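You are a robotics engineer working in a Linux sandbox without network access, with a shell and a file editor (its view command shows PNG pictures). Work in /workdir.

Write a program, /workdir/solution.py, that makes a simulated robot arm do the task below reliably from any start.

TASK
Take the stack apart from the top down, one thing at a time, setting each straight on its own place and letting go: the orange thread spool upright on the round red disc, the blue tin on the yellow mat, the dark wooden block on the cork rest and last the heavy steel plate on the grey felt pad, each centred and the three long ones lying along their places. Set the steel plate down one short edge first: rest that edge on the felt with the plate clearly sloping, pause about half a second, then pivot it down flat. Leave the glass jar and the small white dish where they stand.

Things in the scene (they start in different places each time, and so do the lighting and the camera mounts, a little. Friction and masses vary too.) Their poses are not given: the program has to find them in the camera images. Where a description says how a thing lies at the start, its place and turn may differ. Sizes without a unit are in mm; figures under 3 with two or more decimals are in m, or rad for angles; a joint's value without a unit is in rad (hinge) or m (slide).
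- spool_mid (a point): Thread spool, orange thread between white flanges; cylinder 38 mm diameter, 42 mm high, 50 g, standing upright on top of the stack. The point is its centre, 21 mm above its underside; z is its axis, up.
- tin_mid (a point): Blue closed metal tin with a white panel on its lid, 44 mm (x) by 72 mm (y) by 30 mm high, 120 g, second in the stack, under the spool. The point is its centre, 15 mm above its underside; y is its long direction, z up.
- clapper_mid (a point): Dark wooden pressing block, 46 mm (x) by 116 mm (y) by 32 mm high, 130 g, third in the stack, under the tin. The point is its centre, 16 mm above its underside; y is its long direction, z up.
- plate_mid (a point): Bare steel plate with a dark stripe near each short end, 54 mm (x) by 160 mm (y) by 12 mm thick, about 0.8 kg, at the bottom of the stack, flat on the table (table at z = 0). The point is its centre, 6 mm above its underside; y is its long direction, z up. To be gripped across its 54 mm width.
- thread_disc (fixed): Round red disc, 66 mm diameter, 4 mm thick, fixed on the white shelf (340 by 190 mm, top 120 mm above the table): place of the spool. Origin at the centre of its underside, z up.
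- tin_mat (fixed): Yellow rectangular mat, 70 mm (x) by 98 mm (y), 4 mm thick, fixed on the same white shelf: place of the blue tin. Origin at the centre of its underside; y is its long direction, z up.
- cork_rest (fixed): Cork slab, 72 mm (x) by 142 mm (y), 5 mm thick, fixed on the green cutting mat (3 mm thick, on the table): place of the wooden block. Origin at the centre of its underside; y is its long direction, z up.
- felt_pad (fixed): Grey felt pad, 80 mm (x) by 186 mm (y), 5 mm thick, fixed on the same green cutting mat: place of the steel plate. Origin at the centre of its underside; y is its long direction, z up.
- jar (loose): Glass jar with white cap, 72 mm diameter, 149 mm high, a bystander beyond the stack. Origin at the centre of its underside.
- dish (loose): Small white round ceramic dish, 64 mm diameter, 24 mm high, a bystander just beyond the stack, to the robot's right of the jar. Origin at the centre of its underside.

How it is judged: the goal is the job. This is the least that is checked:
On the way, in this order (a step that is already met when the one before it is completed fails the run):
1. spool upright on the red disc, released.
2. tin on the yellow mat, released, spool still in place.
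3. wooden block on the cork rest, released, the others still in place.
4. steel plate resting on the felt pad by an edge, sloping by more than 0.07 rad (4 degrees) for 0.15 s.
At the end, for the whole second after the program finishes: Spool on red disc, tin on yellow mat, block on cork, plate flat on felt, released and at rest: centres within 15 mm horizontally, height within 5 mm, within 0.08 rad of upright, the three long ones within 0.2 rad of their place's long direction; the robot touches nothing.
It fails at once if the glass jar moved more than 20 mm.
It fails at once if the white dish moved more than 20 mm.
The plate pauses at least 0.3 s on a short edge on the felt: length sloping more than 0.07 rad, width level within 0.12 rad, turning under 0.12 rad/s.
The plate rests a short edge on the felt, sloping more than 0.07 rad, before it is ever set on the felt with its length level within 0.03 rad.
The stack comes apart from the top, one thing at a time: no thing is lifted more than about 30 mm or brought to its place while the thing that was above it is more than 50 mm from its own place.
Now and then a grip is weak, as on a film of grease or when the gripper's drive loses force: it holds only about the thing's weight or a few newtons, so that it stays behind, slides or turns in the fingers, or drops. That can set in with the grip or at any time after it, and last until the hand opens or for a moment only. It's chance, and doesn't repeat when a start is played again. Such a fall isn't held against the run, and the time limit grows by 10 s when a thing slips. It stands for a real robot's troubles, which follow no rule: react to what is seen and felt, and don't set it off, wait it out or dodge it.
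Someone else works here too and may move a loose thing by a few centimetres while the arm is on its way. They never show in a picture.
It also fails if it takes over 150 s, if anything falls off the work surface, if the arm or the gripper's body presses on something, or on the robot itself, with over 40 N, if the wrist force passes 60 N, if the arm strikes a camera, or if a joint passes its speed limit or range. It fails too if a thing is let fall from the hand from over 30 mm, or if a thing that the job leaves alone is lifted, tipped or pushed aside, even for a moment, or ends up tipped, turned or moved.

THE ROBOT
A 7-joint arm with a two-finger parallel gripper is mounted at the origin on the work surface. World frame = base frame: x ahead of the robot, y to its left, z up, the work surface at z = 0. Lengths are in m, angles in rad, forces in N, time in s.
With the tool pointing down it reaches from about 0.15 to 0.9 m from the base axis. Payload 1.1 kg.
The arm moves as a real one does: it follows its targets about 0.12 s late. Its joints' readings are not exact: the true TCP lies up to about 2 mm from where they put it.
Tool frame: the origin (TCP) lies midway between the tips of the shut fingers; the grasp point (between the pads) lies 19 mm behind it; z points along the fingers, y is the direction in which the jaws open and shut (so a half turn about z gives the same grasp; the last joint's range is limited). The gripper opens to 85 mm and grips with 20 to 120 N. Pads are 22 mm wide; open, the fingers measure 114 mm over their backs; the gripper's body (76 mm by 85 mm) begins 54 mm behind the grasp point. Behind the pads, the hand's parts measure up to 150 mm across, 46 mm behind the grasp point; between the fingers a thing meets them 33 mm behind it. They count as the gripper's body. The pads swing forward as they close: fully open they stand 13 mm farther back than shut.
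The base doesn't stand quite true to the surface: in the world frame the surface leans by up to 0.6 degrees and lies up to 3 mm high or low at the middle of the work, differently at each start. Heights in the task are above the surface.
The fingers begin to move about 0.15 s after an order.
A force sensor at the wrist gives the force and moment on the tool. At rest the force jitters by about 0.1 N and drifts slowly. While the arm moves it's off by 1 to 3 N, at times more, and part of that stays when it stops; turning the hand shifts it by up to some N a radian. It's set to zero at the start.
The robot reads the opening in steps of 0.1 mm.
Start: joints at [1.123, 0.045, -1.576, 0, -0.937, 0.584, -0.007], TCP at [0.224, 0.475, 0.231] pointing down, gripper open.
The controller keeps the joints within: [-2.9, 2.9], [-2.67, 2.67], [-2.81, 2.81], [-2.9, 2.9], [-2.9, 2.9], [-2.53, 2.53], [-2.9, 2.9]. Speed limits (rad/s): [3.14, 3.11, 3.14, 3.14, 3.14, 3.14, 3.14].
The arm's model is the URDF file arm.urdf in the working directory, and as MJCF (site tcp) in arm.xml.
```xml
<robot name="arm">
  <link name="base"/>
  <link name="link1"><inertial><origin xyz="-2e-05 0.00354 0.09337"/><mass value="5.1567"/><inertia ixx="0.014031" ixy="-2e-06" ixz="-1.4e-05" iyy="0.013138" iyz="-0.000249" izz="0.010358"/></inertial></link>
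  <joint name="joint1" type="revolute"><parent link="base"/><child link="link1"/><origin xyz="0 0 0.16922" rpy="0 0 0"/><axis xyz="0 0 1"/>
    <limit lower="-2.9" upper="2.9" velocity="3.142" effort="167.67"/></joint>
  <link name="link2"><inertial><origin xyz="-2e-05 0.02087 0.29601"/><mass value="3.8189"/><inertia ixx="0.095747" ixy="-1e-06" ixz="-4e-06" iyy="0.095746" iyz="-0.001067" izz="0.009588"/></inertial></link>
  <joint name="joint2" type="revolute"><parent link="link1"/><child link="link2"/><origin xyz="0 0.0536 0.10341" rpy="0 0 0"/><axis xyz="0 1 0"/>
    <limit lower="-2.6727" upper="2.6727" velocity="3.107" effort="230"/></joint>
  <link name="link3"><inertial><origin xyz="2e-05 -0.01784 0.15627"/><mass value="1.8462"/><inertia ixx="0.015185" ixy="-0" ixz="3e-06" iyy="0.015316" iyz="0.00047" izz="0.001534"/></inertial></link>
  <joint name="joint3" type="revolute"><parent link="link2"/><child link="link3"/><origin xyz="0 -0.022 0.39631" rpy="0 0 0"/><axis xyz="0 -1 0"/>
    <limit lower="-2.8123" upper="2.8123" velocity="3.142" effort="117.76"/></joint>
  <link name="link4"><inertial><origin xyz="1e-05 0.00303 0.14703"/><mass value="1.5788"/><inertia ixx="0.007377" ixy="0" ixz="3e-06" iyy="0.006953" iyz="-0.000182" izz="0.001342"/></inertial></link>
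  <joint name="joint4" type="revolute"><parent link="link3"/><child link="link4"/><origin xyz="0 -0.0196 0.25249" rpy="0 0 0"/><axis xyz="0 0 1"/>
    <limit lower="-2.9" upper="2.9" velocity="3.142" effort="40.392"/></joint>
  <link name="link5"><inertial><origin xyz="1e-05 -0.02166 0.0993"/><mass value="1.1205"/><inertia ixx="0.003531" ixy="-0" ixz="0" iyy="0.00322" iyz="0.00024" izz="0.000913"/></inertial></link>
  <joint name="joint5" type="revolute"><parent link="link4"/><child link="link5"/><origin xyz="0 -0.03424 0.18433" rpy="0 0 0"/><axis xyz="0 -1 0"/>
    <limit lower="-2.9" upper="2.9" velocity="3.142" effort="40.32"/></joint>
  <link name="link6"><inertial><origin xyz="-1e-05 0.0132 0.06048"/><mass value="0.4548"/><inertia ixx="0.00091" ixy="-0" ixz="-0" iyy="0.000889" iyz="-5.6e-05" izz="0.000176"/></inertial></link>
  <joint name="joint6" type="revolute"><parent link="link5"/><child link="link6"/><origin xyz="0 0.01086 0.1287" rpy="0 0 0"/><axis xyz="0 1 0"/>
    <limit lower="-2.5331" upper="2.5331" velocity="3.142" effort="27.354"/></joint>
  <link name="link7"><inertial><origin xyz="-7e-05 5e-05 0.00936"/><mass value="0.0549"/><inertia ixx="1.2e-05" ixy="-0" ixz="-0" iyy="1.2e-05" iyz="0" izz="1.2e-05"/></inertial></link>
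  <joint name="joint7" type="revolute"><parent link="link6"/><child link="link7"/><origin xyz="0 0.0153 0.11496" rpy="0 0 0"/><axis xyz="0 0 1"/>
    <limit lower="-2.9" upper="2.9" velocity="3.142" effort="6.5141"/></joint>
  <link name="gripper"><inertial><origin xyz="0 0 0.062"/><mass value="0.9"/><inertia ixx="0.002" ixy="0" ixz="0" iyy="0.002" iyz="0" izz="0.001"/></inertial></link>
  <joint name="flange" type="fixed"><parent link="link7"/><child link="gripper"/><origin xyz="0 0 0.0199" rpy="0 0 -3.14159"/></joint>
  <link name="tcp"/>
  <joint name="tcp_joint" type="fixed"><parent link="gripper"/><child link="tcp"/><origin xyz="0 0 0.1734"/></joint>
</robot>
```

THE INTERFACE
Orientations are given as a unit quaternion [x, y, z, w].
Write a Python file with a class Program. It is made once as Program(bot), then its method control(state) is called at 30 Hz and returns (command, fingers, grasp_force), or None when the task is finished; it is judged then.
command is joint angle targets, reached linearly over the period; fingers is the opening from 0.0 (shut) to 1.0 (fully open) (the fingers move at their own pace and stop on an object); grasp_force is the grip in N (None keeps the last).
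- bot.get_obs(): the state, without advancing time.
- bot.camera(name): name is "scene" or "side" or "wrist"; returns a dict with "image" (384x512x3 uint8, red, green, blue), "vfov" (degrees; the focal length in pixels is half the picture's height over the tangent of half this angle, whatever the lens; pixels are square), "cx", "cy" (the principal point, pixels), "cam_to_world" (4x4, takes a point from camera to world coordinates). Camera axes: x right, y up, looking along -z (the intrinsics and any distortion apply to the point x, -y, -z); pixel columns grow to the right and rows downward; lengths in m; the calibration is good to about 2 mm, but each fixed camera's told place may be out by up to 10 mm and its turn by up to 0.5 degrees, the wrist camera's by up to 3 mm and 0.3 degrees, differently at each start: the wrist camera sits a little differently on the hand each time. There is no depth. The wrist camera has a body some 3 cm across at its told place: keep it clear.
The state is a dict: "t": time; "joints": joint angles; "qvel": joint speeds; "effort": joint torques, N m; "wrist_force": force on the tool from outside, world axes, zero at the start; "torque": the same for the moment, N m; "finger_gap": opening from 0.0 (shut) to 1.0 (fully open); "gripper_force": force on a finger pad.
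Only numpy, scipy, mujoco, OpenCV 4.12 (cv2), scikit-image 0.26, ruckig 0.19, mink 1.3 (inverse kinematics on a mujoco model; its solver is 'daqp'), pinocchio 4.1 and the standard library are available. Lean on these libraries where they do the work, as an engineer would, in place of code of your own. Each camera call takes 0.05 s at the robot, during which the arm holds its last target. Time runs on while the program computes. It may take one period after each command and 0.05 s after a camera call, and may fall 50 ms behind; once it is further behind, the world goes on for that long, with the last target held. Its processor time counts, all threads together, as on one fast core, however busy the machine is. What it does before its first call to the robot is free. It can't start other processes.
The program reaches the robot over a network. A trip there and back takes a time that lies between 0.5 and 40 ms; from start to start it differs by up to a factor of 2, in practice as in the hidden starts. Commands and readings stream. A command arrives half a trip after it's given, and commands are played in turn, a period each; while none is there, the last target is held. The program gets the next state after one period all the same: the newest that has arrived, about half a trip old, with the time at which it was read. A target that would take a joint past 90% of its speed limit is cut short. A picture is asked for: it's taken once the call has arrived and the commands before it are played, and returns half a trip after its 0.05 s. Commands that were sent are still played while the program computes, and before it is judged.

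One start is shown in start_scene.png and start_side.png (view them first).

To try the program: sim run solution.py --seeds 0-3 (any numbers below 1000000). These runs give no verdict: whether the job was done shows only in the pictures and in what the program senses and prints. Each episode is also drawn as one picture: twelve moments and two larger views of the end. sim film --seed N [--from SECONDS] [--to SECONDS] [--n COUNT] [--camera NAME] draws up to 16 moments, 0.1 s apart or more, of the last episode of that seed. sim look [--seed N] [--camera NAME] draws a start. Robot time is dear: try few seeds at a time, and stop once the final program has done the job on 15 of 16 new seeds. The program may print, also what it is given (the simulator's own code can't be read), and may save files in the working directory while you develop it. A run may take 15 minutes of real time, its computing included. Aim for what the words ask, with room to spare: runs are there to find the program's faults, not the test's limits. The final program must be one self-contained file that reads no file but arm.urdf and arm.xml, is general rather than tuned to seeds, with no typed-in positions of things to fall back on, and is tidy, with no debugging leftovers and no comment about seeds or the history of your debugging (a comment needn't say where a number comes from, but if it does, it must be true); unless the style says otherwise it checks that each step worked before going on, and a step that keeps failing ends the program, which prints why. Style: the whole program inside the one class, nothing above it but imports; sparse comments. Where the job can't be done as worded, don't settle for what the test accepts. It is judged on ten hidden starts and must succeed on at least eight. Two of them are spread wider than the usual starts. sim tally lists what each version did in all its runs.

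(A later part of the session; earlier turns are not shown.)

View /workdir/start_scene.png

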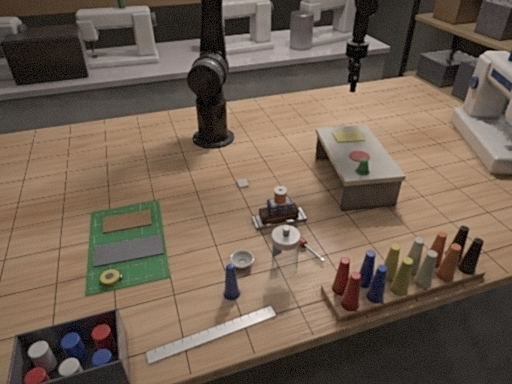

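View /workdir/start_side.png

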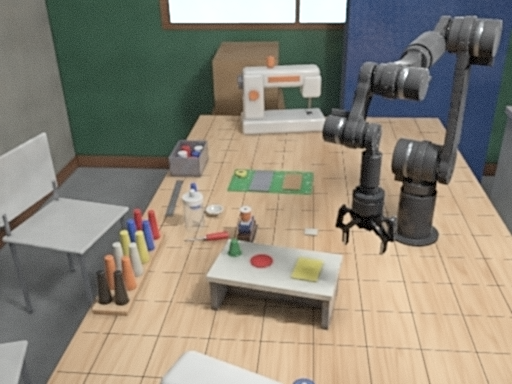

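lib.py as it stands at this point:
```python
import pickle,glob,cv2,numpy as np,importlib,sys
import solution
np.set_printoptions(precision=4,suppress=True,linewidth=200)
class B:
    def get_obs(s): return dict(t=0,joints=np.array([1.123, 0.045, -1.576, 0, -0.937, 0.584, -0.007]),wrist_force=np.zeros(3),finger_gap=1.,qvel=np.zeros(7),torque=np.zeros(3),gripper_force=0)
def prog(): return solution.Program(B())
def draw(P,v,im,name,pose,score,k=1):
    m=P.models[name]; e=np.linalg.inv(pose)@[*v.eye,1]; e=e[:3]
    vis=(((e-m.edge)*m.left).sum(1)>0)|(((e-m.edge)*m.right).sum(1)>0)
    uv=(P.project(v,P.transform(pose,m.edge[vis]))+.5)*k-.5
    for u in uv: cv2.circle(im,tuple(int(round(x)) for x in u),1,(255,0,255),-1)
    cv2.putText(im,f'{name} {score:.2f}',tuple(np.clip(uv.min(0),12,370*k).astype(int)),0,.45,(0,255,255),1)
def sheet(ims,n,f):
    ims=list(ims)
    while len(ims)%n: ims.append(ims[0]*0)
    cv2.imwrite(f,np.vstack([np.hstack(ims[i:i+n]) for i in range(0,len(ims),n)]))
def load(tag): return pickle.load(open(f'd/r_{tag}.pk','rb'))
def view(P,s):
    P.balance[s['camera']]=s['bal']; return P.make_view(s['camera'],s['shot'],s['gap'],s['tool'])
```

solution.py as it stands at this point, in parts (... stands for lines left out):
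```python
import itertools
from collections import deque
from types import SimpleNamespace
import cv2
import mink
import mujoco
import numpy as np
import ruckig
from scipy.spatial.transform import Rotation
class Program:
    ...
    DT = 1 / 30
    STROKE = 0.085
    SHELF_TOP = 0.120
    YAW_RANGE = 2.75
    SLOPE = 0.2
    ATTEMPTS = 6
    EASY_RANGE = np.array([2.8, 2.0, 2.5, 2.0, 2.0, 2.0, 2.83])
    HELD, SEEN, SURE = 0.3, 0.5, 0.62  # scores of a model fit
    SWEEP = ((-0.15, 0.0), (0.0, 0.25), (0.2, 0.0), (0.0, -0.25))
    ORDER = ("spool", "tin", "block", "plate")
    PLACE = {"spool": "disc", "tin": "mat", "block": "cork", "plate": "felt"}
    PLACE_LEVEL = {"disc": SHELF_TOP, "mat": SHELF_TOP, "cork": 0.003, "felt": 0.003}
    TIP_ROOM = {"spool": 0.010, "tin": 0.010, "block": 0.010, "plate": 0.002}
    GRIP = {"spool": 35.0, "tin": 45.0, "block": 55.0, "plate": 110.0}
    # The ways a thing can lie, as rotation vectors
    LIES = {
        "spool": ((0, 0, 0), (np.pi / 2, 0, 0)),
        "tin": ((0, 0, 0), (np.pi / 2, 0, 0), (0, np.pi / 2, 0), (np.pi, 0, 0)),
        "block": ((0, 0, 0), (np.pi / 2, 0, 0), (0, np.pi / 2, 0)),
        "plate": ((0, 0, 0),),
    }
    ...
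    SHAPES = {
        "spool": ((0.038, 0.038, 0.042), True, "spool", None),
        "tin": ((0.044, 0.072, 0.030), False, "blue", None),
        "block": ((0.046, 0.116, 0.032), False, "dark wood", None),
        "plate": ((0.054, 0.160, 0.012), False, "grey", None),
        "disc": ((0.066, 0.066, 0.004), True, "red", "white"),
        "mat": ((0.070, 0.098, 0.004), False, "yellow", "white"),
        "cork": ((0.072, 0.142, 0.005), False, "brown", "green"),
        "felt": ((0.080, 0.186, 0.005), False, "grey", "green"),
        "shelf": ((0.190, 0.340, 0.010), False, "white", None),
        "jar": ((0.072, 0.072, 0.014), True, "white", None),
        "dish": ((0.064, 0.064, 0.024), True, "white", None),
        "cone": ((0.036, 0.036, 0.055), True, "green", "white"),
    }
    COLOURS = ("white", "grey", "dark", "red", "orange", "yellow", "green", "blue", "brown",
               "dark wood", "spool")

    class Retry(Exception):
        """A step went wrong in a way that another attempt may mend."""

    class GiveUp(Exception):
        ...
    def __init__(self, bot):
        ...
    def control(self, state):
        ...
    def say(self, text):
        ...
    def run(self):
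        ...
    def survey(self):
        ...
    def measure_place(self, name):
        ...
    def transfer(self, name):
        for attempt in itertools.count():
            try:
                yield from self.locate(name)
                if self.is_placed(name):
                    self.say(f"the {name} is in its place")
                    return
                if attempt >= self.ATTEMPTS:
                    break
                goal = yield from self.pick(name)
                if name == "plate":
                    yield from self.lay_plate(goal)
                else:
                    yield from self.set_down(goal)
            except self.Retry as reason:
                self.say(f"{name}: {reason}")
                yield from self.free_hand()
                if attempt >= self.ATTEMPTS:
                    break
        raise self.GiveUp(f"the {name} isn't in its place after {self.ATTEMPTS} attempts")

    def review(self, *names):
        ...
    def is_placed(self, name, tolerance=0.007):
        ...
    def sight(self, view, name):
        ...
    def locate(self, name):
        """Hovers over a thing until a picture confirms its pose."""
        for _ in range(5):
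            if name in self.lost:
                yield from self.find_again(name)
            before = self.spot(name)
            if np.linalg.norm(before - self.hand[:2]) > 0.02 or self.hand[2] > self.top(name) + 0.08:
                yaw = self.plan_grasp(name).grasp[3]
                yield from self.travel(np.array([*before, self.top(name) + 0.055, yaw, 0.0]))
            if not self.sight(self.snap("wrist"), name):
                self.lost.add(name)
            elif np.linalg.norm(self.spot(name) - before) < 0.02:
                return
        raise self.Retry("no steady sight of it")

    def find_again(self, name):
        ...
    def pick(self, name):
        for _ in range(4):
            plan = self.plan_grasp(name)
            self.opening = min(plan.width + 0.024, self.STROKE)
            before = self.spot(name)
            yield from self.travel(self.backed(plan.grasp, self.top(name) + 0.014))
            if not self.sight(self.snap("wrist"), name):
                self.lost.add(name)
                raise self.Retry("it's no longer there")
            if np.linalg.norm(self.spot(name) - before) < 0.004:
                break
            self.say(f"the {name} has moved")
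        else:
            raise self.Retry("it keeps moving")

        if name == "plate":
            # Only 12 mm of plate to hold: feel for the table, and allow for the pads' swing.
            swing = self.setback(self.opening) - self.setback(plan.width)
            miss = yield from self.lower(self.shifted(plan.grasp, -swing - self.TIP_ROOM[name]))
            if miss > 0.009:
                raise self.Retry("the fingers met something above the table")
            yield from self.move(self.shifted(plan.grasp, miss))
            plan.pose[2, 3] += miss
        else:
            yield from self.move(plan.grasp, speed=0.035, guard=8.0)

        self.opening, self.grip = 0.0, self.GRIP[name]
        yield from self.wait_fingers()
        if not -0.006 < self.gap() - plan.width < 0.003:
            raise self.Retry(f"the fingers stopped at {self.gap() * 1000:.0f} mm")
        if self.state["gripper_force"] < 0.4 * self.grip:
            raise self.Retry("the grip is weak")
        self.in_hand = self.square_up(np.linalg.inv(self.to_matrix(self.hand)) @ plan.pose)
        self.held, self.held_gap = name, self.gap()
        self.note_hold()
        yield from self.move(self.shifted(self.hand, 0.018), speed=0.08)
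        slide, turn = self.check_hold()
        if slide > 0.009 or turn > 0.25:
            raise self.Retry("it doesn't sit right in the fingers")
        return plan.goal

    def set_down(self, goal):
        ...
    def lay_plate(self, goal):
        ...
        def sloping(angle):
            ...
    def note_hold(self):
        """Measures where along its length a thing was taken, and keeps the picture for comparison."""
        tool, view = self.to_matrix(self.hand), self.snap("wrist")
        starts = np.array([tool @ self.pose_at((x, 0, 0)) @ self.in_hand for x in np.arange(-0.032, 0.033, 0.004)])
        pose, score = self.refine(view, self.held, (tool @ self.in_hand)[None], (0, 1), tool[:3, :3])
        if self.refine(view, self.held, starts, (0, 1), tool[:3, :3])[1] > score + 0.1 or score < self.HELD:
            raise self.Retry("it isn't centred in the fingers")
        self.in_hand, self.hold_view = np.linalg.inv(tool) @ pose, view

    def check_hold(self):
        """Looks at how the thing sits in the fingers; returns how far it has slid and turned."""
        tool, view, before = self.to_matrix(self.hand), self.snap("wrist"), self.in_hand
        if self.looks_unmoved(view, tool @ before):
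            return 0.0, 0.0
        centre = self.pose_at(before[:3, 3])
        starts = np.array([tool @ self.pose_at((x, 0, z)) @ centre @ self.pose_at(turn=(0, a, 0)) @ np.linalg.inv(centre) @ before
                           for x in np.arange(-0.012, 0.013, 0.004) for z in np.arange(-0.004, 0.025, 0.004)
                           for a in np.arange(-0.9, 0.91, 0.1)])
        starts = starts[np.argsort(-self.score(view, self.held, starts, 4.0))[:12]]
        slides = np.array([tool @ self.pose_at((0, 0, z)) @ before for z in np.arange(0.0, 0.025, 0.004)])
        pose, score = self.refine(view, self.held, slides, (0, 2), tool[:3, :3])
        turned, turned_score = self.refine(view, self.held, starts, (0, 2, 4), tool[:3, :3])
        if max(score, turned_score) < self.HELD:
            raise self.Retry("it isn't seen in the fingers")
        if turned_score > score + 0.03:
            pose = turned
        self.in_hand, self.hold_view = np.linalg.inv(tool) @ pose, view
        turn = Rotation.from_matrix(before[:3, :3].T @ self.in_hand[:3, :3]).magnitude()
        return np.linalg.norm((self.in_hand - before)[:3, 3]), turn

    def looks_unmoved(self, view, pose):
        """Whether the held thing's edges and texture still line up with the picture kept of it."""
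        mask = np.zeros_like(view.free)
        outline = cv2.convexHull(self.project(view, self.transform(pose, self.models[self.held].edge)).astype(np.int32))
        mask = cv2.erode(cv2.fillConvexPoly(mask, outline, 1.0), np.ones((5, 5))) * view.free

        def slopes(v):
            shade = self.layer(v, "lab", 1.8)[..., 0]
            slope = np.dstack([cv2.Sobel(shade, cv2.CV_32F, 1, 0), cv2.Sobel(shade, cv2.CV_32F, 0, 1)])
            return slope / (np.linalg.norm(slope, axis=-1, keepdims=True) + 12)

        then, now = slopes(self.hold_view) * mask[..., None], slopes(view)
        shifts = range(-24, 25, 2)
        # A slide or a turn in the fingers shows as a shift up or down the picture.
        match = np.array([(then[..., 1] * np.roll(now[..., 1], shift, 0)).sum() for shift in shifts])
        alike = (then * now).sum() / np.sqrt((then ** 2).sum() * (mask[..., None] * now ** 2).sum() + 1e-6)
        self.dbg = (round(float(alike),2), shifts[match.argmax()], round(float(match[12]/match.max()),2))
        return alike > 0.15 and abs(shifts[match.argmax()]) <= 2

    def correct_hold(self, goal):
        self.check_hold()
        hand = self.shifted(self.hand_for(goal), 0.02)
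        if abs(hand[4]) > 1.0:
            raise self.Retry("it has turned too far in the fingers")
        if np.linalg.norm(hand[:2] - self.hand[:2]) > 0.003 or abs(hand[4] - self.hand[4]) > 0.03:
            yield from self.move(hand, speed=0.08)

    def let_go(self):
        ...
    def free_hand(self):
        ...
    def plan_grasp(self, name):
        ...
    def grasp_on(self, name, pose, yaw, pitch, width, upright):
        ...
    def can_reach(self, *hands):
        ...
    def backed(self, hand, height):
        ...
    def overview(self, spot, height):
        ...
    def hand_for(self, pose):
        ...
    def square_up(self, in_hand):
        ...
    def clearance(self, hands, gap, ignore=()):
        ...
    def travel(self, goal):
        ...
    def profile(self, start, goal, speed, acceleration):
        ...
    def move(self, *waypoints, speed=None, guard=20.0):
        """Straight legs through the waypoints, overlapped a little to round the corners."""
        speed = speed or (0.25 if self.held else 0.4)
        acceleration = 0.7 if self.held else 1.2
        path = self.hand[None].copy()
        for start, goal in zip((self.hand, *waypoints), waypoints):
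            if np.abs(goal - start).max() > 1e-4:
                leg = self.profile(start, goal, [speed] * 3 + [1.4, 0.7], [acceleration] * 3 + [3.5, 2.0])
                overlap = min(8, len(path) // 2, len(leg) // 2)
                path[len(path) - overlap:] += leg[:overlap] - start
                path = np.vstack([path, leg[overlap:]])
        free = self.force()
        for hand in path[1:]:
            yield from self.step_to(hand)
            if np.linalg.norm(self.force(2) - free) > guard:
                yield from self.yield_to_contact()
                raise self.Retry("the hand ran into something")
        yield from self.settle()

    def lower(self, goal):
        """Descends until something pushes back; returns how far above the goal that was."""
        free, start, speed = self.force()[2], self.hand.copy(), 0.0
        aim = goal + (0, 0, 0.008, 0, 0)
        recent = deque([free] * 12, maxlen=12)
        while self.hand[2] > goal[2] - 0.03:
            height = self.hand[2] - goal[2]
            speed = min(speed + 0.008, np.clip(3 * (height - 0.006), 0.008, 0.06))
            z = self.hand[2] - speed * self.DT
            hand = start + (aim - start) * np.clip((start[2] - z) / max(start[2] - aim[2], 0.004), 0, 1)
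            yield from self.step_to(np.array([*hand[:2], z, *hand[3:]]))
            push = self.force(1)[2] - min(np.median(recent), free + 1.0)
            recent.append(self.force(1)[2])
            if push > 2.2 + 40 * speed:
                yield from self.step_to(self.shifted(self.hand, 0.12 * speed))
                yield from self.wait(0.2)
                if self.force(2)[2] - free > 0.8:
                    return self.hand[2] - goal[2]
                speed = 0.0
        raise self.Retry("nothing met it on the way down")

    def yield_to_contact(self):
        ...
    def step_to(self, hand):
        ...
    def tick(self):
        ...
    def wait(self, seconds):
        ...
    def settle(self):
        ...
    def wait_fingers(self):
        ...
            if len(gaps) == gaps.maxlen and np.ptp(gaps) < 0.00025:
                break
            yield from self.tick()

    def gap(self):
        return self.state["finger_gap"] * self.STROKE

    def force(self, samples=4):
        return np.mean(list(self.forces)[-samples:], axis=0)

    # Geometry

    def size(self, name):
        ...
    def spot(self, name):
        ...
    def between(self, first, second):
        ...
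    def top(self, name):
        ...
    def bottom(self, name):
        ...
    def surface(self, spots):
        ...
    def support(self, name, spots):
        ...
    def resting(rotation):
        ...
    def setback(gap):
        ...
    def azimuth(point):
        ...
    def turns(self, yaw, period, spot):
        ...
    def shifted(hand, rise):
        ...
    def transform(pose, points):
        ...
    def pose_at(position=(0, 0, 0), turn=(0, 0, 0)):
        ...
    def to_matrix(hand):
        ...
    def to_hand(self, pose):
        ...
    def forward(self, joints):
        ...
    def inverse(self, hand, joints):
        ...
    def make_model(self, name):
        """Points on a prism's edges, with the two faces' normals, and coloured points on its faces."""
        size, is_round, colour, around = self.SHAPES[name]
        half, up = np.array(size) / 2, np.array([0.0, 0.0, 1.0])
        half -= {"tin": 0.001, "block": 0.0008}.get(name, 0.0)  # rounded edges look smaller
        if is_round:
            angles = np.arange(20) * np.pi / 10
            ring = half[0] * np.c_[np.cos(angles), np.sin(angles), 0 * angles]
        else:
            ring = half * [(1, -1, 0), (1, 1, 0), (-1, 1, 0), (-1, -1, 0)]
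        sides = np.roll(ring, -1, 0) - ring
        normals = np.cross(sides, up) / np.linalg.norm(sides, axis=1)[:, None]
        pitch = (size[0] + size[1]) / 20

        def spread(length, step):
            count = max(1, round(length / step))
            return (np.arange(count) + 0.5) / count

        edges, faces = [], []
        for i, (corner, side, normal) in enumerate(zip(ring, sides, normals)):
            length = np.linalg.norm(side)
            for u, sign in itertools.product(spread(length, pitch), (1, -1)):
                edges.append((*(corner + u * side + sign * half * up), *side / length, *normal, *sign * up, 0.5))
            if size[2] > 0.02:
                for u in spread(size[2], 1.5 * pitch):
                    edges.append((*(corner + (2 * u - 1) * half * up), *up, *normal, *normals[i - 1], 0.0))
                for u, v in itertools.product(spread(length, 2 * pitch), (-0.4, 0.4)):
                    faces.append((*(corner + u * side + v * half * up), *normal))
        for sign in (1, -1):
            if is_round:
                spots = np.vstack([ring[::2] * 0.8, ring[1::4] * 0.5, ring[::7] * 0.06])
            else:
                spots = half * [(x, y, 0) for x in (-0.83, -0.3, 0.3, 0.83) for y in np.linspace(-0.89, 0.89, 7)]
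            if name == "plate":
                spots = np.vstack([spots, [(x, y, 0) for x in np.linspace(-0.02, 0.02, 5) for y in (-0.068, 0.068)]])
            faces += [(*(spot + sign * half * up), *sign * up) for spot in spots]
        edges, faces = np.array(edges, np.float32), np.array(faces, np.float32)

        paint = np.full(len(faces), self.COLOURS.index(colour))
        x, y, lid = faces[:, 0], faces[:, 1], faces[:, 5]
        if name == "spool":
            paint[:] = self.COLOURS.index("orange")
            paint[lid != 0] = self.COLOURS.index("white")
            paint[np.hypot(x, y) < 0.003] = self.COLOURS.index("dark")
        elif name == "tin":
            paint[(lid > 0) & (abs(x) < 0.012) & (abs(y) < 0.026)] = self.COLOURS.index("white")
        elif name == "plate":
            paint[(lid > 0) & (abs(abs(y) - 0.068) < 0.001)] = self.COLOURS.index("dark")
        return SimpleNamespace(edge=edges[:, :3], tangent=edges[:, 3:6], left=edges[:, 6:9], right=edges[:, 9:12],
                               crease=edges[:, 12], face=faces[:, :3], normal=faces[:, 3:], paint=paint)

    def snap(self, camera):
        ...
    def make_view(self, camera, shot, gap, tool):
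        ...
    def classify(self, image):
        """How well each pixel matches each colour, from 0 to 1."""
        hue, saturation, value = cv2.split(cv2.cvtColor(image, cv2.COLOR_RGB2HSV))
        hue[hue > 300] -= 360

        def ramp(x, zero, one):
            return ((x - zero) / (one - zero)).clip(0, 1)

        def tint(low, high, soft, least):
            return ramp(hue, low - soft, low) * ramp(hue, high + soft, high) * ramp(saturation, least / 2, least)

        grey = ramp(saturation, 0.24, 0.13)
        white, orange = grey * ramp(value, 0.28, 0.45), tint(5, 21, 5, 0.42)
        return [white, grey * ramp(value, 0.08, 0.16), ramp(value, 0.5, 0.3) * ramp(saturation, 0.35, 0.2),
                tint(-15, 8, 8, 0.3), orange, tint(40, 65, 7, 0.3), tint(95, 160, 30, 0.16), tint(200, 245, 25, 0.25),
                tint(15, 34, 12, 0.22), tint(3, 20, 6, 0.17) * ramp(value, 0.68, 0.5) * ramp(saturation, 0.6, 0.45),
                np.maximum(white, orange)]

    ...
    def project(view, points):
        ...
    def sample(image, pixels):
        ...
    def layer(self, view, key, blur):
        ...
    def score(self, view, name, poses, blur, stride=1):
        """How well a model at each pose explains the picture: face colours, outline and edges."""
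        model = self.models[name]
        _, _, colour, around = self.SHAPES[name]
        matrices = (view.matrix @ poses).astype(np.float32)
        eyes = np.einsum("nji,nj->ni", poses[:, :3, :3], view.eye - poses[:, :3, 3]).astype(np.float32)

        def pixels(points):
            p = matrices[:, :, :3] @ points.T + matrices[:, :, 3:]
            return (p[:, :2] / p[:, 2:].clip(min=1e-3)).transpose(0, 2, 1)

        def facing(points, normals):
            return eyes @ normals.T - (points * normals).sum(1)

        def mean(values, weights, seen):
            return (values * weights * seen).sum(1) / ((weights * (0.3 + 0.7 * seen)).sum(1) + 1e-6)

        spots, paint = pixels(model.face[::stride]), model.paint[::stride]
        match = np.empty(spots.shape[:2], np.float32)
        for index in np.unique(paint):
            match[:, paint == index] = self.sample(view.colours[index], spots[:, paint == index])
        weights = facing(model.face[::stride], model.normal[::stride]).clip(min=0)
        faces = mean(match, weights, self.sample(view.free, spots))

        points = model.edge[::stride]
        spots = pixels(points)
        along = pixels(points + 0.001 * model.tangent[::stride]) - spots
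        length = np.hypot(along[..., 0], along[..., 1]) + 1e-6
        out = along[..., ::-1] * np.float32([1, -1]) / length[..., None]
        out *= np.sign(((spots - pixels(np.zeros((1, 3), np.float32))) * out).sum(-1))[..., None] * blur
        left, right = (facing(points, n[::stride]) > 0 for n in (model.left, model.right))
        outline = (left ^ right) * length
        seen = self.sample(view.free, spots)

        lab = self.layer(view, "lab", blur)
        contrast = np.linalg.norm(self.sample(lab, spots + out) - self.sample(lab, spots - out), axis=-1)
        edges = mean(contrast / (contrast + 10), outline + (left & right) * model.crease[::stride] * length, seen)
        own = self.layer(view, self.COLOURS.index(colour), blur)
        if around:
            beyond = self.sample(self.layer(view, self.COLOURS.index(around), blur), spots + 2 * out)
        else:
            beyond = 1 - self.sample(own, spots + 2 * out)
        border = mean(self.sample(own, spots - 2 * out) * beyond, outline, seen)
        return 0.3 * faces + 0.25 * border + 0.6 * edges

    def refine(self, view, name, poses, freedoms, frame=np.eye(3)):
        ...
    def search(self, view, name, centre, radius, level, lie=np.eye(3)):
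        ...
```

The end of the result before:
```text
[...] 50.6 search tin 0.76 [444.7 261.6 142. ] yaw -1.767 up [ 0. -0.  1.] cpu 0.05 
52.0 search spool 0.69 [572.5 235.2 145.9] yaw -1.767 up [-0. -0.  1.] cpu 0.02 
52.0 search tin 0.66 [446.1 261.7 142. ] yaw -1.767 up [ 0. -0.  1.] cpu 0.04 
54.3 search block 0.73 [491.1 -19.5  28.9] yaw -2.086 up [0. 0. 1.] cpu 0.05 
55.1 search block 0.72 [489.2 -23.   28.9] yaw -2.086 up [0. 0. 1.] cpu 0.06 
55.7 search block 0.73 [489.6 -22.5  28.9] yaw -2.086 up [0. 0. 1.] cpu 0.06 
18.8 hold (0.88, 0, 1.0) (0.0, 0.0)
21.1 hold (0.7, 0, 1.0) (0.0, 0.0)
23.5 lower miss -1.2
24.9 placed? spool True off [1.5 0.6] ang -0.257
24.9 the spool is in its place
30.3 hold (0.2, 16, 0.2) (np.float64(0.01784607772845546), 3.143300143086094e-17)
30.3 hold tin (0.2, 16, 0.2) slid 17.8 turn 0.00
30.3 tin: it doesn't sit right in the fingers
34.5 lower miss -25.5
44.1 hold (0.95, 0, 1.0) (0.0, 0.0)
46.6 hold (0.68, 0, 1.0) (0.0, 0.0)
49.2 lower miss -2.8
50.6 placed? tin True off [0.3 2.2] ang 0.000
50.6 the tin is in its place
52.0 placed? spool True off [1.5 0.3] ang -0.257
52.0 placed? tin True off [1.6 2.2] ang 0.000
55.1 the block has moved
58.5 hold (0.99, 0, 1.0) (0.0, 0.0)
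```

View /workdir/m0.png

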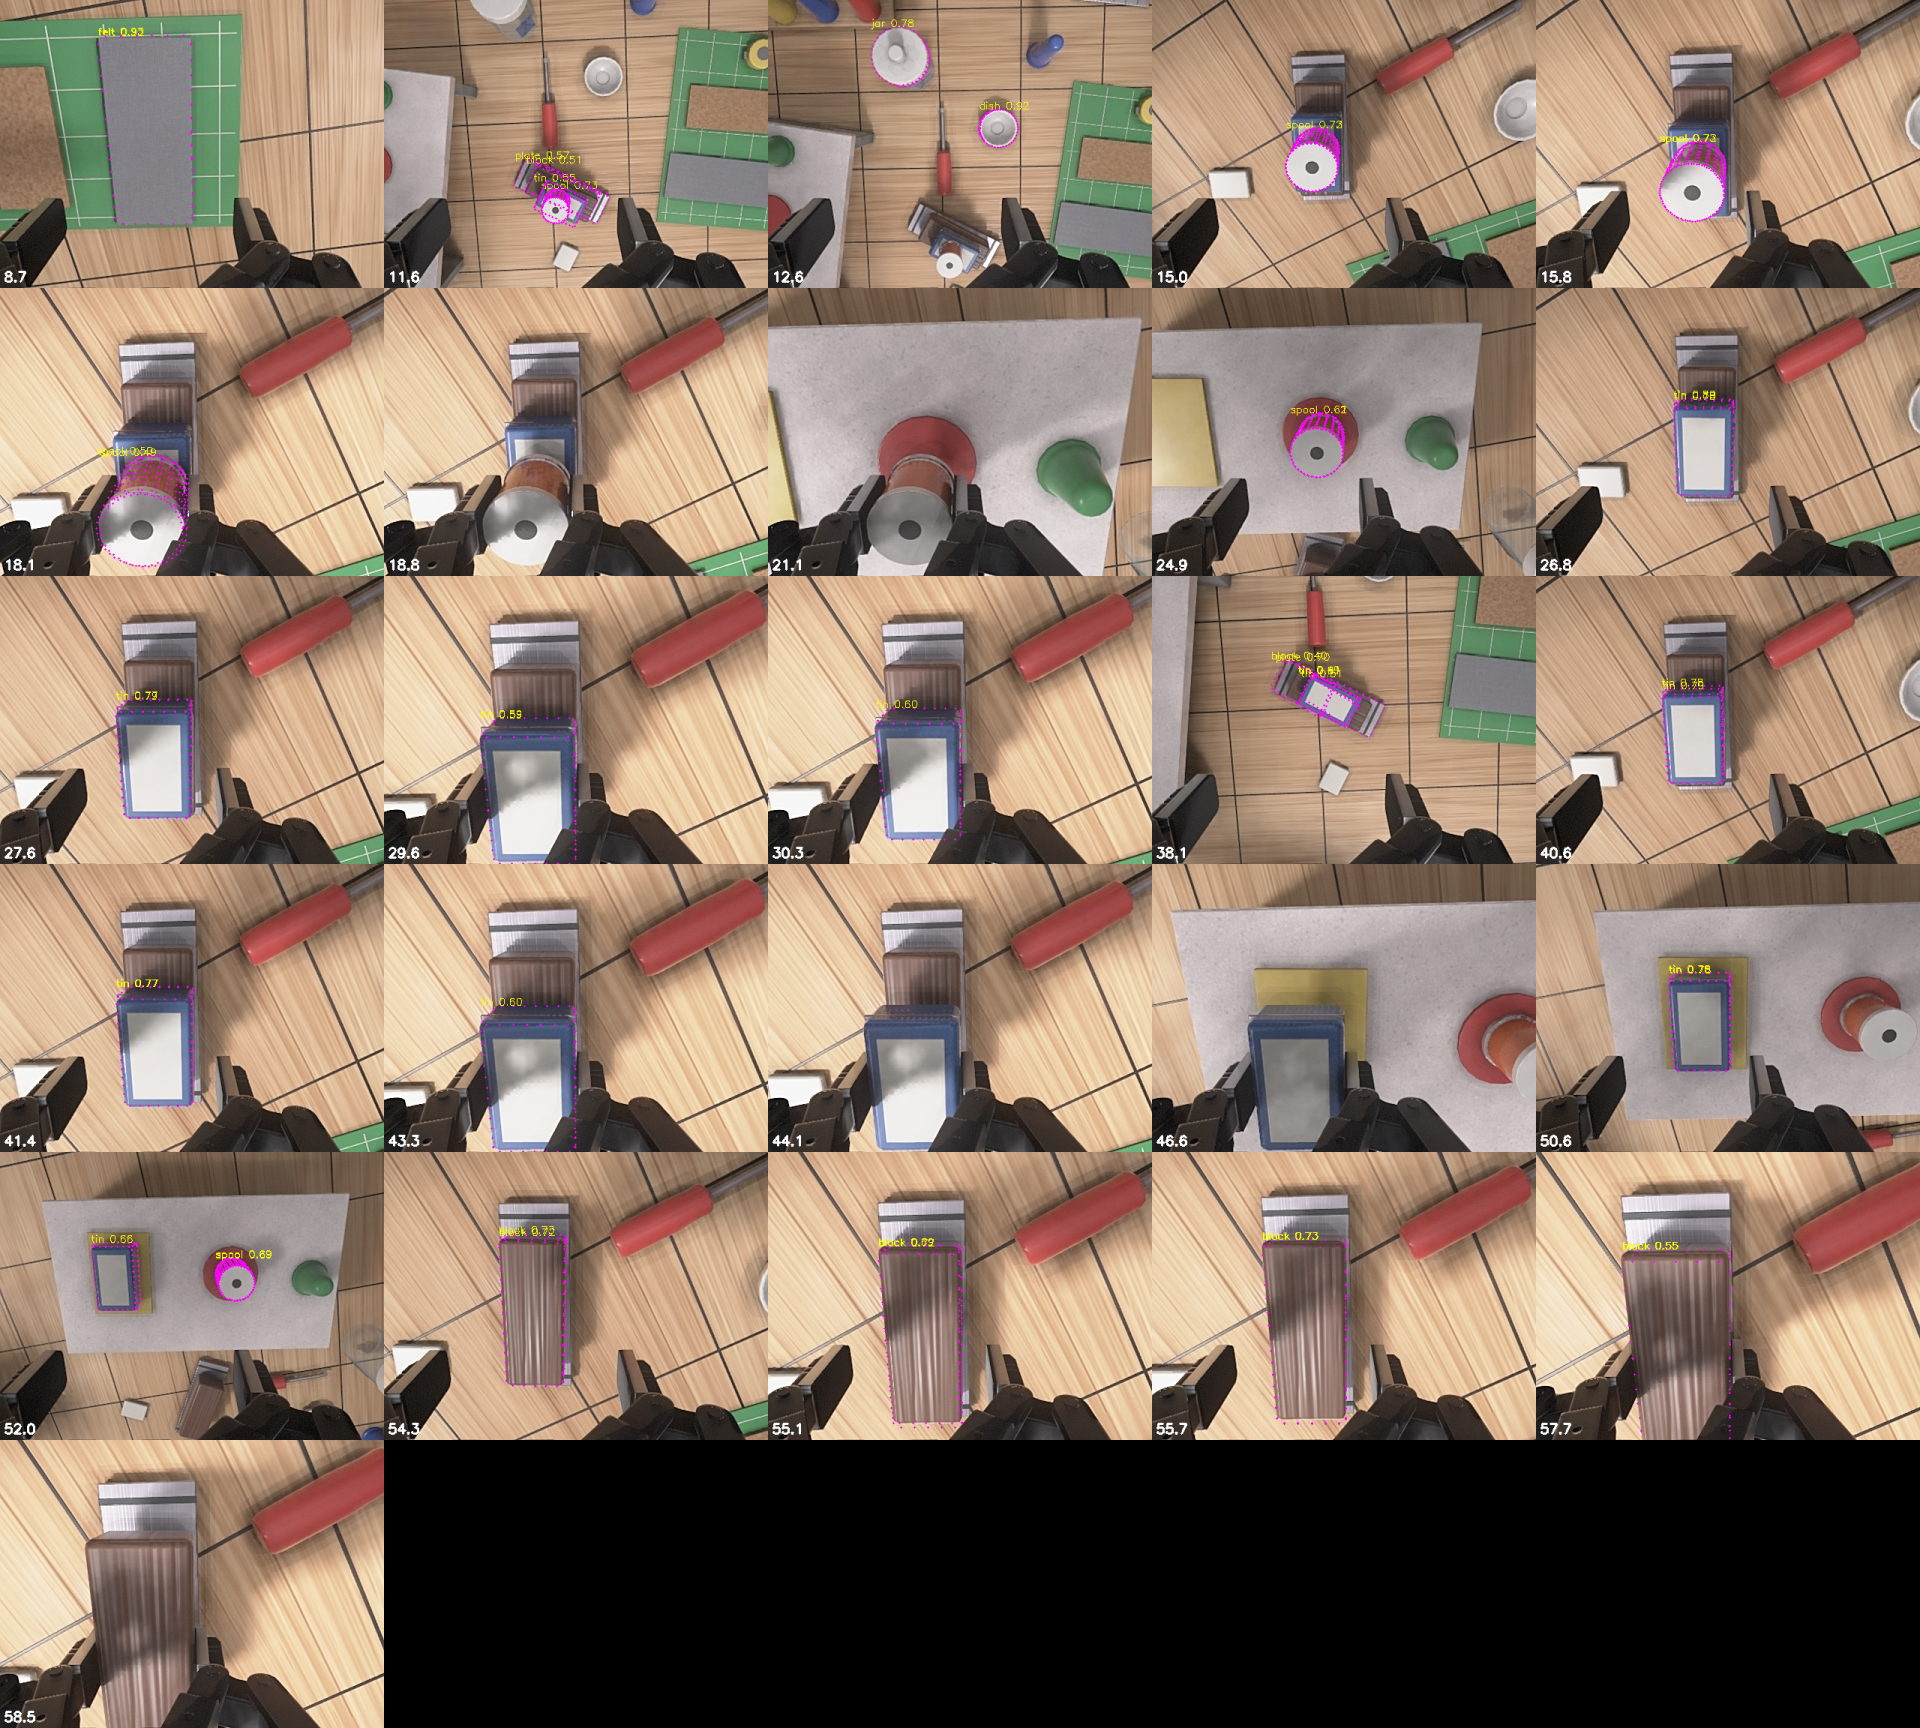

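```bash
cd /workdir; python - <<'E'
s=open('solution.py').read()
def rep(a,b):
    global s
    assert s.count(a)==1,(a,s.count(a)); s=s.replace(a,b)
rep('''            if name == "plate":
                spots = np.vstack([spots, [(x, y, 0) for x in np.linspace(-0.02, 0.02, 5) for y in (-0.068, 0.068)]])
''','')
rep("np.vstack([ring[::2] * 0.8, ring[1::4] * 0.5, ring[::7] * 0.06])","np.vstack([ring[::2] * 0.8, ring[1::4] * 0.5])")
rep("np.linspace(-0.89, 0.89, 7)","np.linspace(-0.82, 0.82, 7) * (1.08 if name == \"tin\" else 1)")
a=s.index('        if name == "spool":\n            paint[:]'); b=s.index("    def snap")
s=s[:a]+'''        # A mark is a dark point between two light ones: the spool's hole, the plate's stripes.
        marks = []
        if name == "spool":
            paint[lid == 0], paint[lid != 0] = self.COLOURS.index("orange"), self.COLOURS.index("white")
            marks = [[half * up * sign + k * rim for k in (0.1, 0.42, -0.42)] for rim in ring[::3] for sign in (1, -1)]
        elif name == "tin":
            paint[(lid > 0) & (abs(x) < 0.012) & (abs(y) < 0.026)] = self.COLOURS.index("white")
        elif name == "plate":
            marks = [[(across, end * 0.0705 + k, half[2]) for k in (0.0, 0.005, -0.005)]
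                     for across in np.linspace(-0.022, 0.022, 6) for end in (1, -1)]
        return SimpleNamespace(edge=edges[:, :3], tangent=edges[:, 3:6], left=edges[:, 6:9], right=edges[:, 9:12],
                               crease=edges[:, 12], face=faces[:, :3], normal=faces[:, 3:], paint=paint,
                               marks=np.array(marks, np.float32))

'''+s[b:]
rep("*normal, *sign * up, 0.5))","*normal, *sign * up, 1.0))")
rep("*normal, *normals[i - 1], 0.0))","*normal, *normals[i - 1], not is_round))")
rep('''        own = self.layer(view, self.COLOURS.index(colour), blur)
        if around:''','''        if len(model.marks):
            shade = self.layer(view, "lab", blur / 2)[..., 0].copy()
            dark, *light = (self.sample(shade, pixels(model.marks[:, k])) for k in range(3))
            depth = (1 - dark / (np.minimum(*light) + 1)).clip(min=0)
            weights = facing(model.marks[:, 0], np.sign(model.marks[:, 0] * np.float32([0, 0, 1]))).clip(min=0)
            marks = mean(depth / (depth + 0.12), weights, self.sample(view.free, pixels(model.marks[:, 0])))
            if name == "plate" or abs(poses[0, 2, 2]) > 0.3:
                return 0.25 * faces + 0.3 * marks + 0.6 * edges
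        own = self.layer(view, self.COLOURS.index(colour), blur)
        if around:''')
rep('''    COLOURS = ("white", "grey", "dark", "red"''','''    COLOURS = ("white", "grey", "red"''')
rep(''' ramp(value, 0.5, 0.3) * ramp(saturation, 0.35, 0.2),''','')
# guard
rep("if np.linalg.norm(self.force(2) - free) > guard:","if np.linalg.norm(self.force(2) - free) > guard and np.linalg.norm(self.force(2)) > np.linalg.norm(free):")
# similarity
a=s.index("        def slopes(v)"); b=s.index("    def correct_hold")
s=s[:a]+'''        def slopes(picture):
            slope = cv2.Sobel(self.layer(picture, "lab", 1.8)[..., 0], cv2.CV_32F, 0, 1)
            return slope / (np.abs(slope) + 12)

        # A slide or a turn in the fingers shows as a shift up or down the picture.
        then, now = slopes(self.hold_view) * mask, slopes(view)
        shifts = range(-30, 31)
        match = np.array([(then * np.roll(now, shift, 0)).sum() for shift in shifts])
        alike = match.max() / np.sqrt((then ** 2).sum() * (mask * now ** 2).sum() + 1e-6)
        self.dbg = (round(float(alike),2), shifts[match.argmax()])
        return alike > 0.2 and abs(shifts[match.argmax()]) <= 2

'''+s[b:]
a=s.index("        centre = self.pose_at(before"); b=s.index("        self.in_hand, self.hold_view = np.linalg.inv(tool) @ pose, view\n        turn")
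s=s[:a]+'''        centre = self.pose_at(before[:3, 3])

        def candidates(angles):
            poses = np.array([tool @ self.pose_at((0, 0, slide)) @ centre @ self.pose_at(turn=(0, angle, 0))
                              @ np.linalg.inv(centre) @ before
                              for slide in np.arange(0.0, 0.025, 0.002) for angle in angles])
            return poses[np.argsort(-self.score(view, self.held, poses, 3.0))[:8]]

        pose, score = self.refine(view, self.held, candidates([0.0]), (2,), tool[:3, :3])
        turned, turned_score = self.refine(view, self.held, candidates(np.linspace(-1.2, 1.2, 41)), (0, 2, 4), tool[:3, :3])
        if max(score, turned_score) < self.HELD:
            raise self.Retry("it isn't seen in the fingers")
        angle = Rotation.from_matrix(pose[:3, :3].T @ turned[:3, :3]).magnitude()
        if turned_score > score + (0.02 if self.held == "plate" else 0.06) and angle > 0.02:
            pose = turned
'''+s[b:]
rep('''            self.lost.add(name)
            if self.gap() > 0.006:
''','''            if drop > 0.025:
                self.lost.add(name)
            if self.gap() > 0.006 and drop > 0.004:
''')
rep('''        raise self.Retry("nothing met it on the way down")''','''            # In a weak grip the thing slides up the fingers, too gently to be felt.
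            if height < -0.008 and self.gap() < self.opening_held_limit():
                return height
        raise self.Retry("nothing met it on the way down")'''.replace("self.gap() < self.opening_held_limit()","self.grip_is_weak()"))
rep('''        if self.state["gripper_force"] < 0.4 * self.grip:''','''        if self.grip_is_weak():''')
rep('''    def force(self''','''    def grip_is_weak(self):
        return self.opening == 0.0 and self.state["gripper_force"] < 0.4 * self.grip

    def force(self''')
rep("if slide > 0.009 or turn > 0.25:","if slide > (0.003 if name == \"plate\" else 0.006) or turn > 0.2 or self.grip_is_weak():")
rep('"block": 55.0','"block": 45.0')
open('solution.py','w').write(s)
E
cat > t3.py <<'E'
from lib import *
for tag in sys.argv[1:]:
    r=load(tag); P=prog(); print('==',tag); out=[]
    for f in r['fits']:
        if f['kind']!='search' or f['name'] not in P.ORDER or f['a'][2] is None: continue
        s=r['shots'][f['i']]; v=view(P,s); P.poses=f['poses']
        p,sc=P.search(v,f['name'],*f['a'],**f['k'])
        print('%.1f'%s['t'],f['name'],'%.2f -> %.2f'%(f['score'],sc),(p[:2,3]*1e3).round(1),'was %.1f away'%(np.linalg.norm(p[:2,3]-f['pose'][:2,3])*1e3))
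    hs=[t for t,m in r['msgs'] if m.startswith('hold (')]
    for t in hs:
        i=[k for k,s in enumerate(r['shots']) if s['t']==t][-1]
        f=[f for f in r['fits'] if f['i']<i and f['kind']=='refine' and len(f['a'])==3 and f['a'][1]==(0,1)][-2]
        P.held=f['name']; P.in_hand=np.linalg.inv(r['shots'][f['i']]['tool'])@f['pose']; P.hold_view=view(P,r['shots'][i-1])
        s=r['shots'][i]; v=view(P,s); P.snap=lambda c:v; P.hand=P.to_hand(s['tool'])
        u=P.looks_unmoved(v,s['tool']@P.in_hand); d=P.dbg
        P.looks_unmoved=lambda *a:False
        try: o=P.check_hold()
        except P.Retry: o=(9,9)
        del P.looks_unmoved
        print('  hold %.1f'%t,P.held,u,d,'forced fit: %.1f mm %.2f'%(o[0]*1e3,o[1]))
E
python t3.py 29625 33412 23597
```

```text
== 29625
11.4 spool 0.77 -> 0.86 [553.9  24.8] was 0.1 away
11.4 tin 0.75 -> 0.75 [554.8  27.5] was 0.1 away
11.4 block 0.46 -> 0.46 [549.7   3.7] was 1.1 away
11.4 plate 0.79 -> 0.80 [553.8  26.1] was 1.2 away
15.1 spool 0.79 -> 0.85 [554.2  23.4] was 0.2 away
15.9 spool 0.76 -> 0.82 [553.9  23.7] was 0.4 away
26.0 spool 0.78 -> 0.86 [527.6 321.7] was 0.4 away
27.9 tin 0.89 -> 0.88 [555.2  27.4] was 0.1 away
28.8 tin 0.89 -> 0.88 [554.8  27.6] was 0.0 away
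37.8 tin 0.87 -> 0.86 [401.8 340.5] was 0.2 away
39.2 spool 0.79 -> 0.88 [528.  321.4] was 0.2 away
39.2 tin 0.77 -> 0.77 [403.2 341.4] was 0.3 away
41.5 block 0.84 -> 0.84 [554.6  26.9] was 0.0 away
43.3 block 0.81 -> 0.80 [554.2  24.1] was 0.6 away
44.1 block 0.77 -> 0.77 [554.4  27.3] was 0.1 away
53.3 block 0.69 -> 0.69 [ 546.  -327.1] was 0.0 away
57.4 plate 0.82 -> 0.85 [553.4  29.6] was 0.3 away
58.3 plate 0.74 -> 0.76 [552.2  29.6] was 0.9 away
71.3 plate 0.58 -> 0.79 [ 424.5 -307.4] was 11.5 away
72.1 plate 0.60 -> 0.74 [ 425.3 -306.8] was 13.3 away
84.4 plate 0.62 -> 0.77 [ 427.5 -294. ] was 0.0 away
85.3 plate 0.55 -> 0.74 [ 427.4 -293.6] was 23.1 away
87.4 plate 0.55 -> 0.71 [ 428.  -293.7] was 25.9 away
100.3 plate 0.62 -> 0.76 [ 429.8 -280.9] was 0.2 away
102.2 plate 0.63 -> 0.80 [ 429.6 -281.5] was 0.2 away
103.0 plate 0.55 -> 0.77 [ 429.4 -281.2] was 11.6 away
103.7 plate 0.58 -> 0.75 [ 430.  -281.5] was 0.2 away
104.3 plate 0.57 -> 0.73 [ 429.4 -280.7] was 26.6 away
106.5 plate 0.58 -> 0.63 [ 427.9 -292.2] was 29.8 away
108.3 plate 0.61 -> 0.77 [ 430.3 -281.3] was 0.5 away
110.3 plate 0.63 -> 0.81 [ 429.5 -281.5] was 0.2 away
111.1 plate 0.55 -> 0.77 [ 429.5 -281.1] was 7.8 away
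111.7 plate 0.57 -> 0.72 [ 429.3 -281.1] was 11.1 away
123.7 plate 0.56 -> 0.81 [ 424.8 -315.3] was 3.5 away
124.6 plate 0.57 -> 0.76 [ 424.4 -314.5] was 5.3 away
137.0 plate 0.58 -> 0.76 [ 426.  -302.8] was 0.6 away
138.7 block 0.55 -> 0.53 [ 544.3 -326.3] was 0.1 away
138.7 plate 0.60 -> 0.89 [ 426. -303.] was 12.3 away
142.4 spool 0.83 -> 0.94 [528.  321.3] was 0.3 away
142.4 tin 0.83 -> 0.82 [403.2 341.5] was 0.3 away
  hold 18.9 spool True (0.93, -1) forced fit: 0.7 mm 0.11
  hold 21.3 spool True (0.89, 0) forced fit: 5.3 mm 0.06
  hold 31.4 tin True (0.94, 0) forced fit: 0.8 mm 0.00
  hold 34.0 tin True (0.69, 0) forced fit: 3.0 mm 0.00
  hold 46.9 block True (0.98, 0) forced fit: 1.2 mm 0.00
  hold 49.7 block True (0.9, 1) forced fit: 0.2 mm 0.00
  hold 62.4 plate True (0.96, 0) forced fit: 3.4 mm 0.00
  hold 65.3 plate True (0.64, 0) forced fit: 4.3 mm 0.00
  hold 67.7 plate True (0.92, 0) forced fit: 3.4 mm 0.00
  hold 76.3 plate True (0.95, 0) forced fit: 2.3 mm 0.00
  hold 78.1 plate True (0.82, 0) forced fit: 20.6 mm 0.44
  hold 80.8 plate True (0.89, -1) forced fit: 25.7 mm 0.48
  hold 91.7 plate True (0.9, 0) forced fit: 3.9 mm 0.03
  hold 93.5 plate True (0.82, 0) forced fit: 28.5 mm 0.66
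  hold 96.6 plate True (0.82, -1) forced fit: 14.0 mm 0.61
  hold 116.0 plate True (0.97, 1) forced fit: 14.2 mm 0.26
  hold 117.8 plate True (0.74, 0) forced fit: 15.5 mm 0.25
  hold 120.2 plate True (0.88, 0) forced fit: 16.0 mm 0.25
  hold 128.9 plate True (0.99, 0) forced fit: 10.5 mm 0.22
  hold 130.7 plate True (0.85, 0) forced fit: 12.8 mm 0.18
  hold 133.3 plate True (0.93, -1) forced fit: 3.6 mm 0.14
== 33412
11.6 spool 0.73 -> 0.83 [494.2 -16.3] was 0.4 away
11.6 tin 0.55 -> 0.56 [484.9 -19.4] was 0.4 away
11.6 block 0.51 -> 0.50 [497.8 -23. ] was 0.9 away
11.6 plate 0.57 -> 0.68 [492.6 -19.4] was 1.7 away
15.0 spool 0.72 -> 0.82 [493.1 -16.1] was 0.4 away
15.8 spool 0.72 -> 0.80 [492.9 -16. ] was 0.5 away
24.9 spool 0.61 -> 0.76 [572.6 235.6] was 0.1 away
26.8 tin 0.80 -> 0.79 [489.7 -21.2] was 0.1 away
27.6 tin 0.77 -> 0.76 [489.7 -21.2] was 0.2 away
38.1 block 0.40 -> 0.40 [503.7   1.4] was 2.3 away
38.1 plate 0.70 -> 0.78 [492.3 -20.5] was 0.4 away
40.6 tin 0.78 -> 0.77 [490.4 -21.6] was 0.0 away
41.4 tin 0.77 -> 0.75 [490.6 -21.5] was 0.0 away
50.6 tin 0.76 -> 0.76 [444.9 261.6] was 0.2 away
52.0 spool 0.69 -> 0.81 [572.5 235.5] was 0.3 away
52.0 tin 0.66 -> 0.66 [446.1 261.5] was 0.2 away
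54.3 block 0.73 -> 0.73 [491.2 -19.5] was 0.1 away
55.1 block 0.72 -> 0.71 [489.4 -22.9] was 0.2 away
55.7 block 0.73 -> 0.73 [491.4 -19.4] was 3.5 away
64.4 block 0.66 -> 0.66 [ 617.3 -314.7] was 0.0 away
67.2 plate 0.82 -> 0.87 [490.5 -19.3] was 1.1 away
68.0 plate 0.75 -> 0.77 [490.3 -19.3] was 0.3 away
80.6 plate 0.62 -> 0.84 [ 493.9 -301.4] was 0.2 away
84.5 block 0.62 -> 0.60 [ 619.9 -316.5] was 0.1 away
84.5 plate 0.61 -> 0.85 [ 493.8 -302.2] was 12.3 away
86.3 plate 0.62 -> 0.64 [ 504.  -303.4] was 25.3 away
87.2 plate 0.61 -> 0.67 [ 494.3 -301.5] was 18.3 away
99.1 plate 0.56 -> 0.68 [ 500.4 -288.2] was 5.6 away
99.9 plate 0.57 -> 0.73 [ 497.6 -287. ] was 8.1 away
111.8 plate 0.60 -> 0.81 [ 497.5 -300.2] was 13.2 away
112.6 plate 0.54 -> 0.67 [ 495.1 -312.9] was 5.8 away
113.2 plate 0.58 -> 0.64 [ 495.5 -311. ] was 6.9 away
125.5 plate 0.60 -> 0.68 [ 485.3 -285.6] was 12.2 away
126.3 plate 0.55 -> 0.72 [ 497.1 -287. ] was 0.5 away
139.7 plate 0.56 -> 0.79 [ 497.3 -304.9] was 0.1 away
141.6 block 0.62 -> 0.60 [ 620.  -316.1] was 0.0 away
141.6 plate 0.61 -> 0.85 [ 497.7 -305.1] was 0.7 away
145.3 spool 0.72 -> 0.84 [572.2 235.6] was 0.3 away
145.3 tin 0.71 -> 0.71 [446.1 261.4] was 0.0 away
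  hold 18.8 spool True (0.89, 0) forced fit: 2.6 mm 0.15
  hold 21.1 spool True (0.74, 0) forced fit: 1.0 mm 0.00
  hold 30.3 tin False (0.41, 29) forced fit: 18.2 mm 0.00
  hold 44.1 tin True (0.94, 0) forced fit: 0.2 mm 0.00
  hold 46.6 tin True (0.63, 0) forced fit: 1.3 mm 0.00
  hold 58.5 block True (0.99, 0) forced fit: 0.7 mm 0.00
  hold 61.0 block True (0.54, 1) forced fit: 1.8 mm 0.00
  hold 72.0 plate True (0.98, 0) forced fit: 3.1 mm 0.00
  hold 74.6 plate True (0.68, 0) forced fit: 3.2 mm 0.00
  hold 77.0 plate True (0.96, 0) forced fit: 3.0 mm 0.00
  hold 91.2 plate True (0.8, 2) forced fit: 6.3 mm 0.00
  hold 92.9 plate True (0.72, 0) forced fit: 4.7 mm 0.02
  hold 95.5 plate True (0.88, -1) forced fit: 23.9 mm 0.52
  hold 104.0 plate True (0.99, 0) forced fit: 1.0 mm 0.03
  hold 105.7 plate True (0.77, 0) forced fit: 0.9 mm 0.02
  hold 108.1 plate True (0.96, 0) forced fit: 0.9 mm 0.04
  hold 117.3 plate True (0.92, 0) forced fit: 2.6 mm 0.07
  hold 119.0 plate True (0.75, 0) forced fit: 25.1 mm 0.50
  hold 121.8 plate True (0.89, -1) forced fit: 21.7 mm 0.47
  hold 130.5 plate True (0.99, 0) forced fit: 0.3 mm 0.00
  hold 132.2 plate True (0.76, 0) forced fit: 0.7 mm 0.00
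  hold 136.1 plate True (0.84, 0) forced fit: 2.4 mm 0.06
== 23597
10.9 spool 0.83 -> 0.88 [588.2  52.4] was 1.4 away
10.9 tin 0.75 -> 0.74 [593.7  50.1] was 0.0 away
10.9 block 0.50 -> 0.49 [595.5  50.8] was 0.5 away
10.9 plate 0.71 -> 0.74 [597.   49.6] was 0.5 away
14.5 spool 0.76 -> 0.83 [587.8  51.7] was 0.3 away
15.3 spool 0.72 -> 0.78 [587.3  51.6] was 0.5 away
24.9 spool 0.68 -> 0.82 [ 472.  -305.4] was 0.1 away
27.0 tin 0.85 -> 0.84 [593.4  49.8] was 0.0 away
27.8 tin 0.84 -> 0.83 [593.2  49.7] was 0.1 away
37.0 tin 0.82 -> 0.82 [ 606.2 -296.4] was 0.2 away
38.5 spool 0.75 -> 0.85 [ 473.4 -305.1] was 0.4 away
38.5 tin 0.71 -> 0.71 [ 606.1 -297. ] was 0.1 away
40.9 block 0.77 -> 0.77 [594.8  48.4] was 0.1 away
41.7 block 0.74 -> 0.73 [594.8  48.3] was 0.2 away
52.0 block 0.62 -> 0.62 [404.2 361.6] was 0.1 away
52.9 block 0.62 -> 0.63 [404.1 361.9] was 0.5 away
60.0 plate 0.28 -> 0.48 [582.   54.8] was 22.0 away
62.3 block 0.69 -> 0.70 [404.1 361.2] was 0.0 away
63.1 block 0.70 -> 0.70 [404.1 361.1] was 0.1 away
70.3 plate 0.29 -> 0.48 [582.   54.8] was 29.1 away
72.5 block 0.70 -> 0.71 [403.8 360.4] was 0.2 away
73.4 block 0.70 -> 0.71 [403.9 360.3] was 0.1 away
80.5 plate 0.29 -> 0.49 [582.   54.4] was 29.1 away
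82.8 block 0.71 -> 0.71 [403.7 359.7] was 0.1 away
83.6 block 0.71 -> 0.71 [403.7 359.5] was 0.1 away
90.8 plate 0.29 -> 0.49 [582.   54.4] was 22.8 away
93.1 block 0.70 -> 0.70 [403.5 359. ] was 0.0 away
94.0 block 0.71 -> 0.71 [403.4 358.7] was 0.0 away
101.2 plate 0.30 -> 0.49 [582.4  54.9] was 34.1 away
103.4 block 0.70 -> 0.70 [403.3 358.2] was 0.1 away
  hold 18.3 spool True (0.88, 0) forced fit: 0.9 mm 0.00
  hold 21.0 spool True (0.55, 0) forced fit: 0.3 mm 0.00
  hold 30.4 tin True (0.97, 0) forced fit: 1.7 mm 0.00
  hold 33.2 tin True (0.44, 0) forced fit: 0.3 mm 0.00
  hold 44.4 block True (0.95, 0) forced fit: 1.4 mm 0.00
  hold 47.2 block True (0.48, 0) forced fit: 2.8 mm 0.00
```

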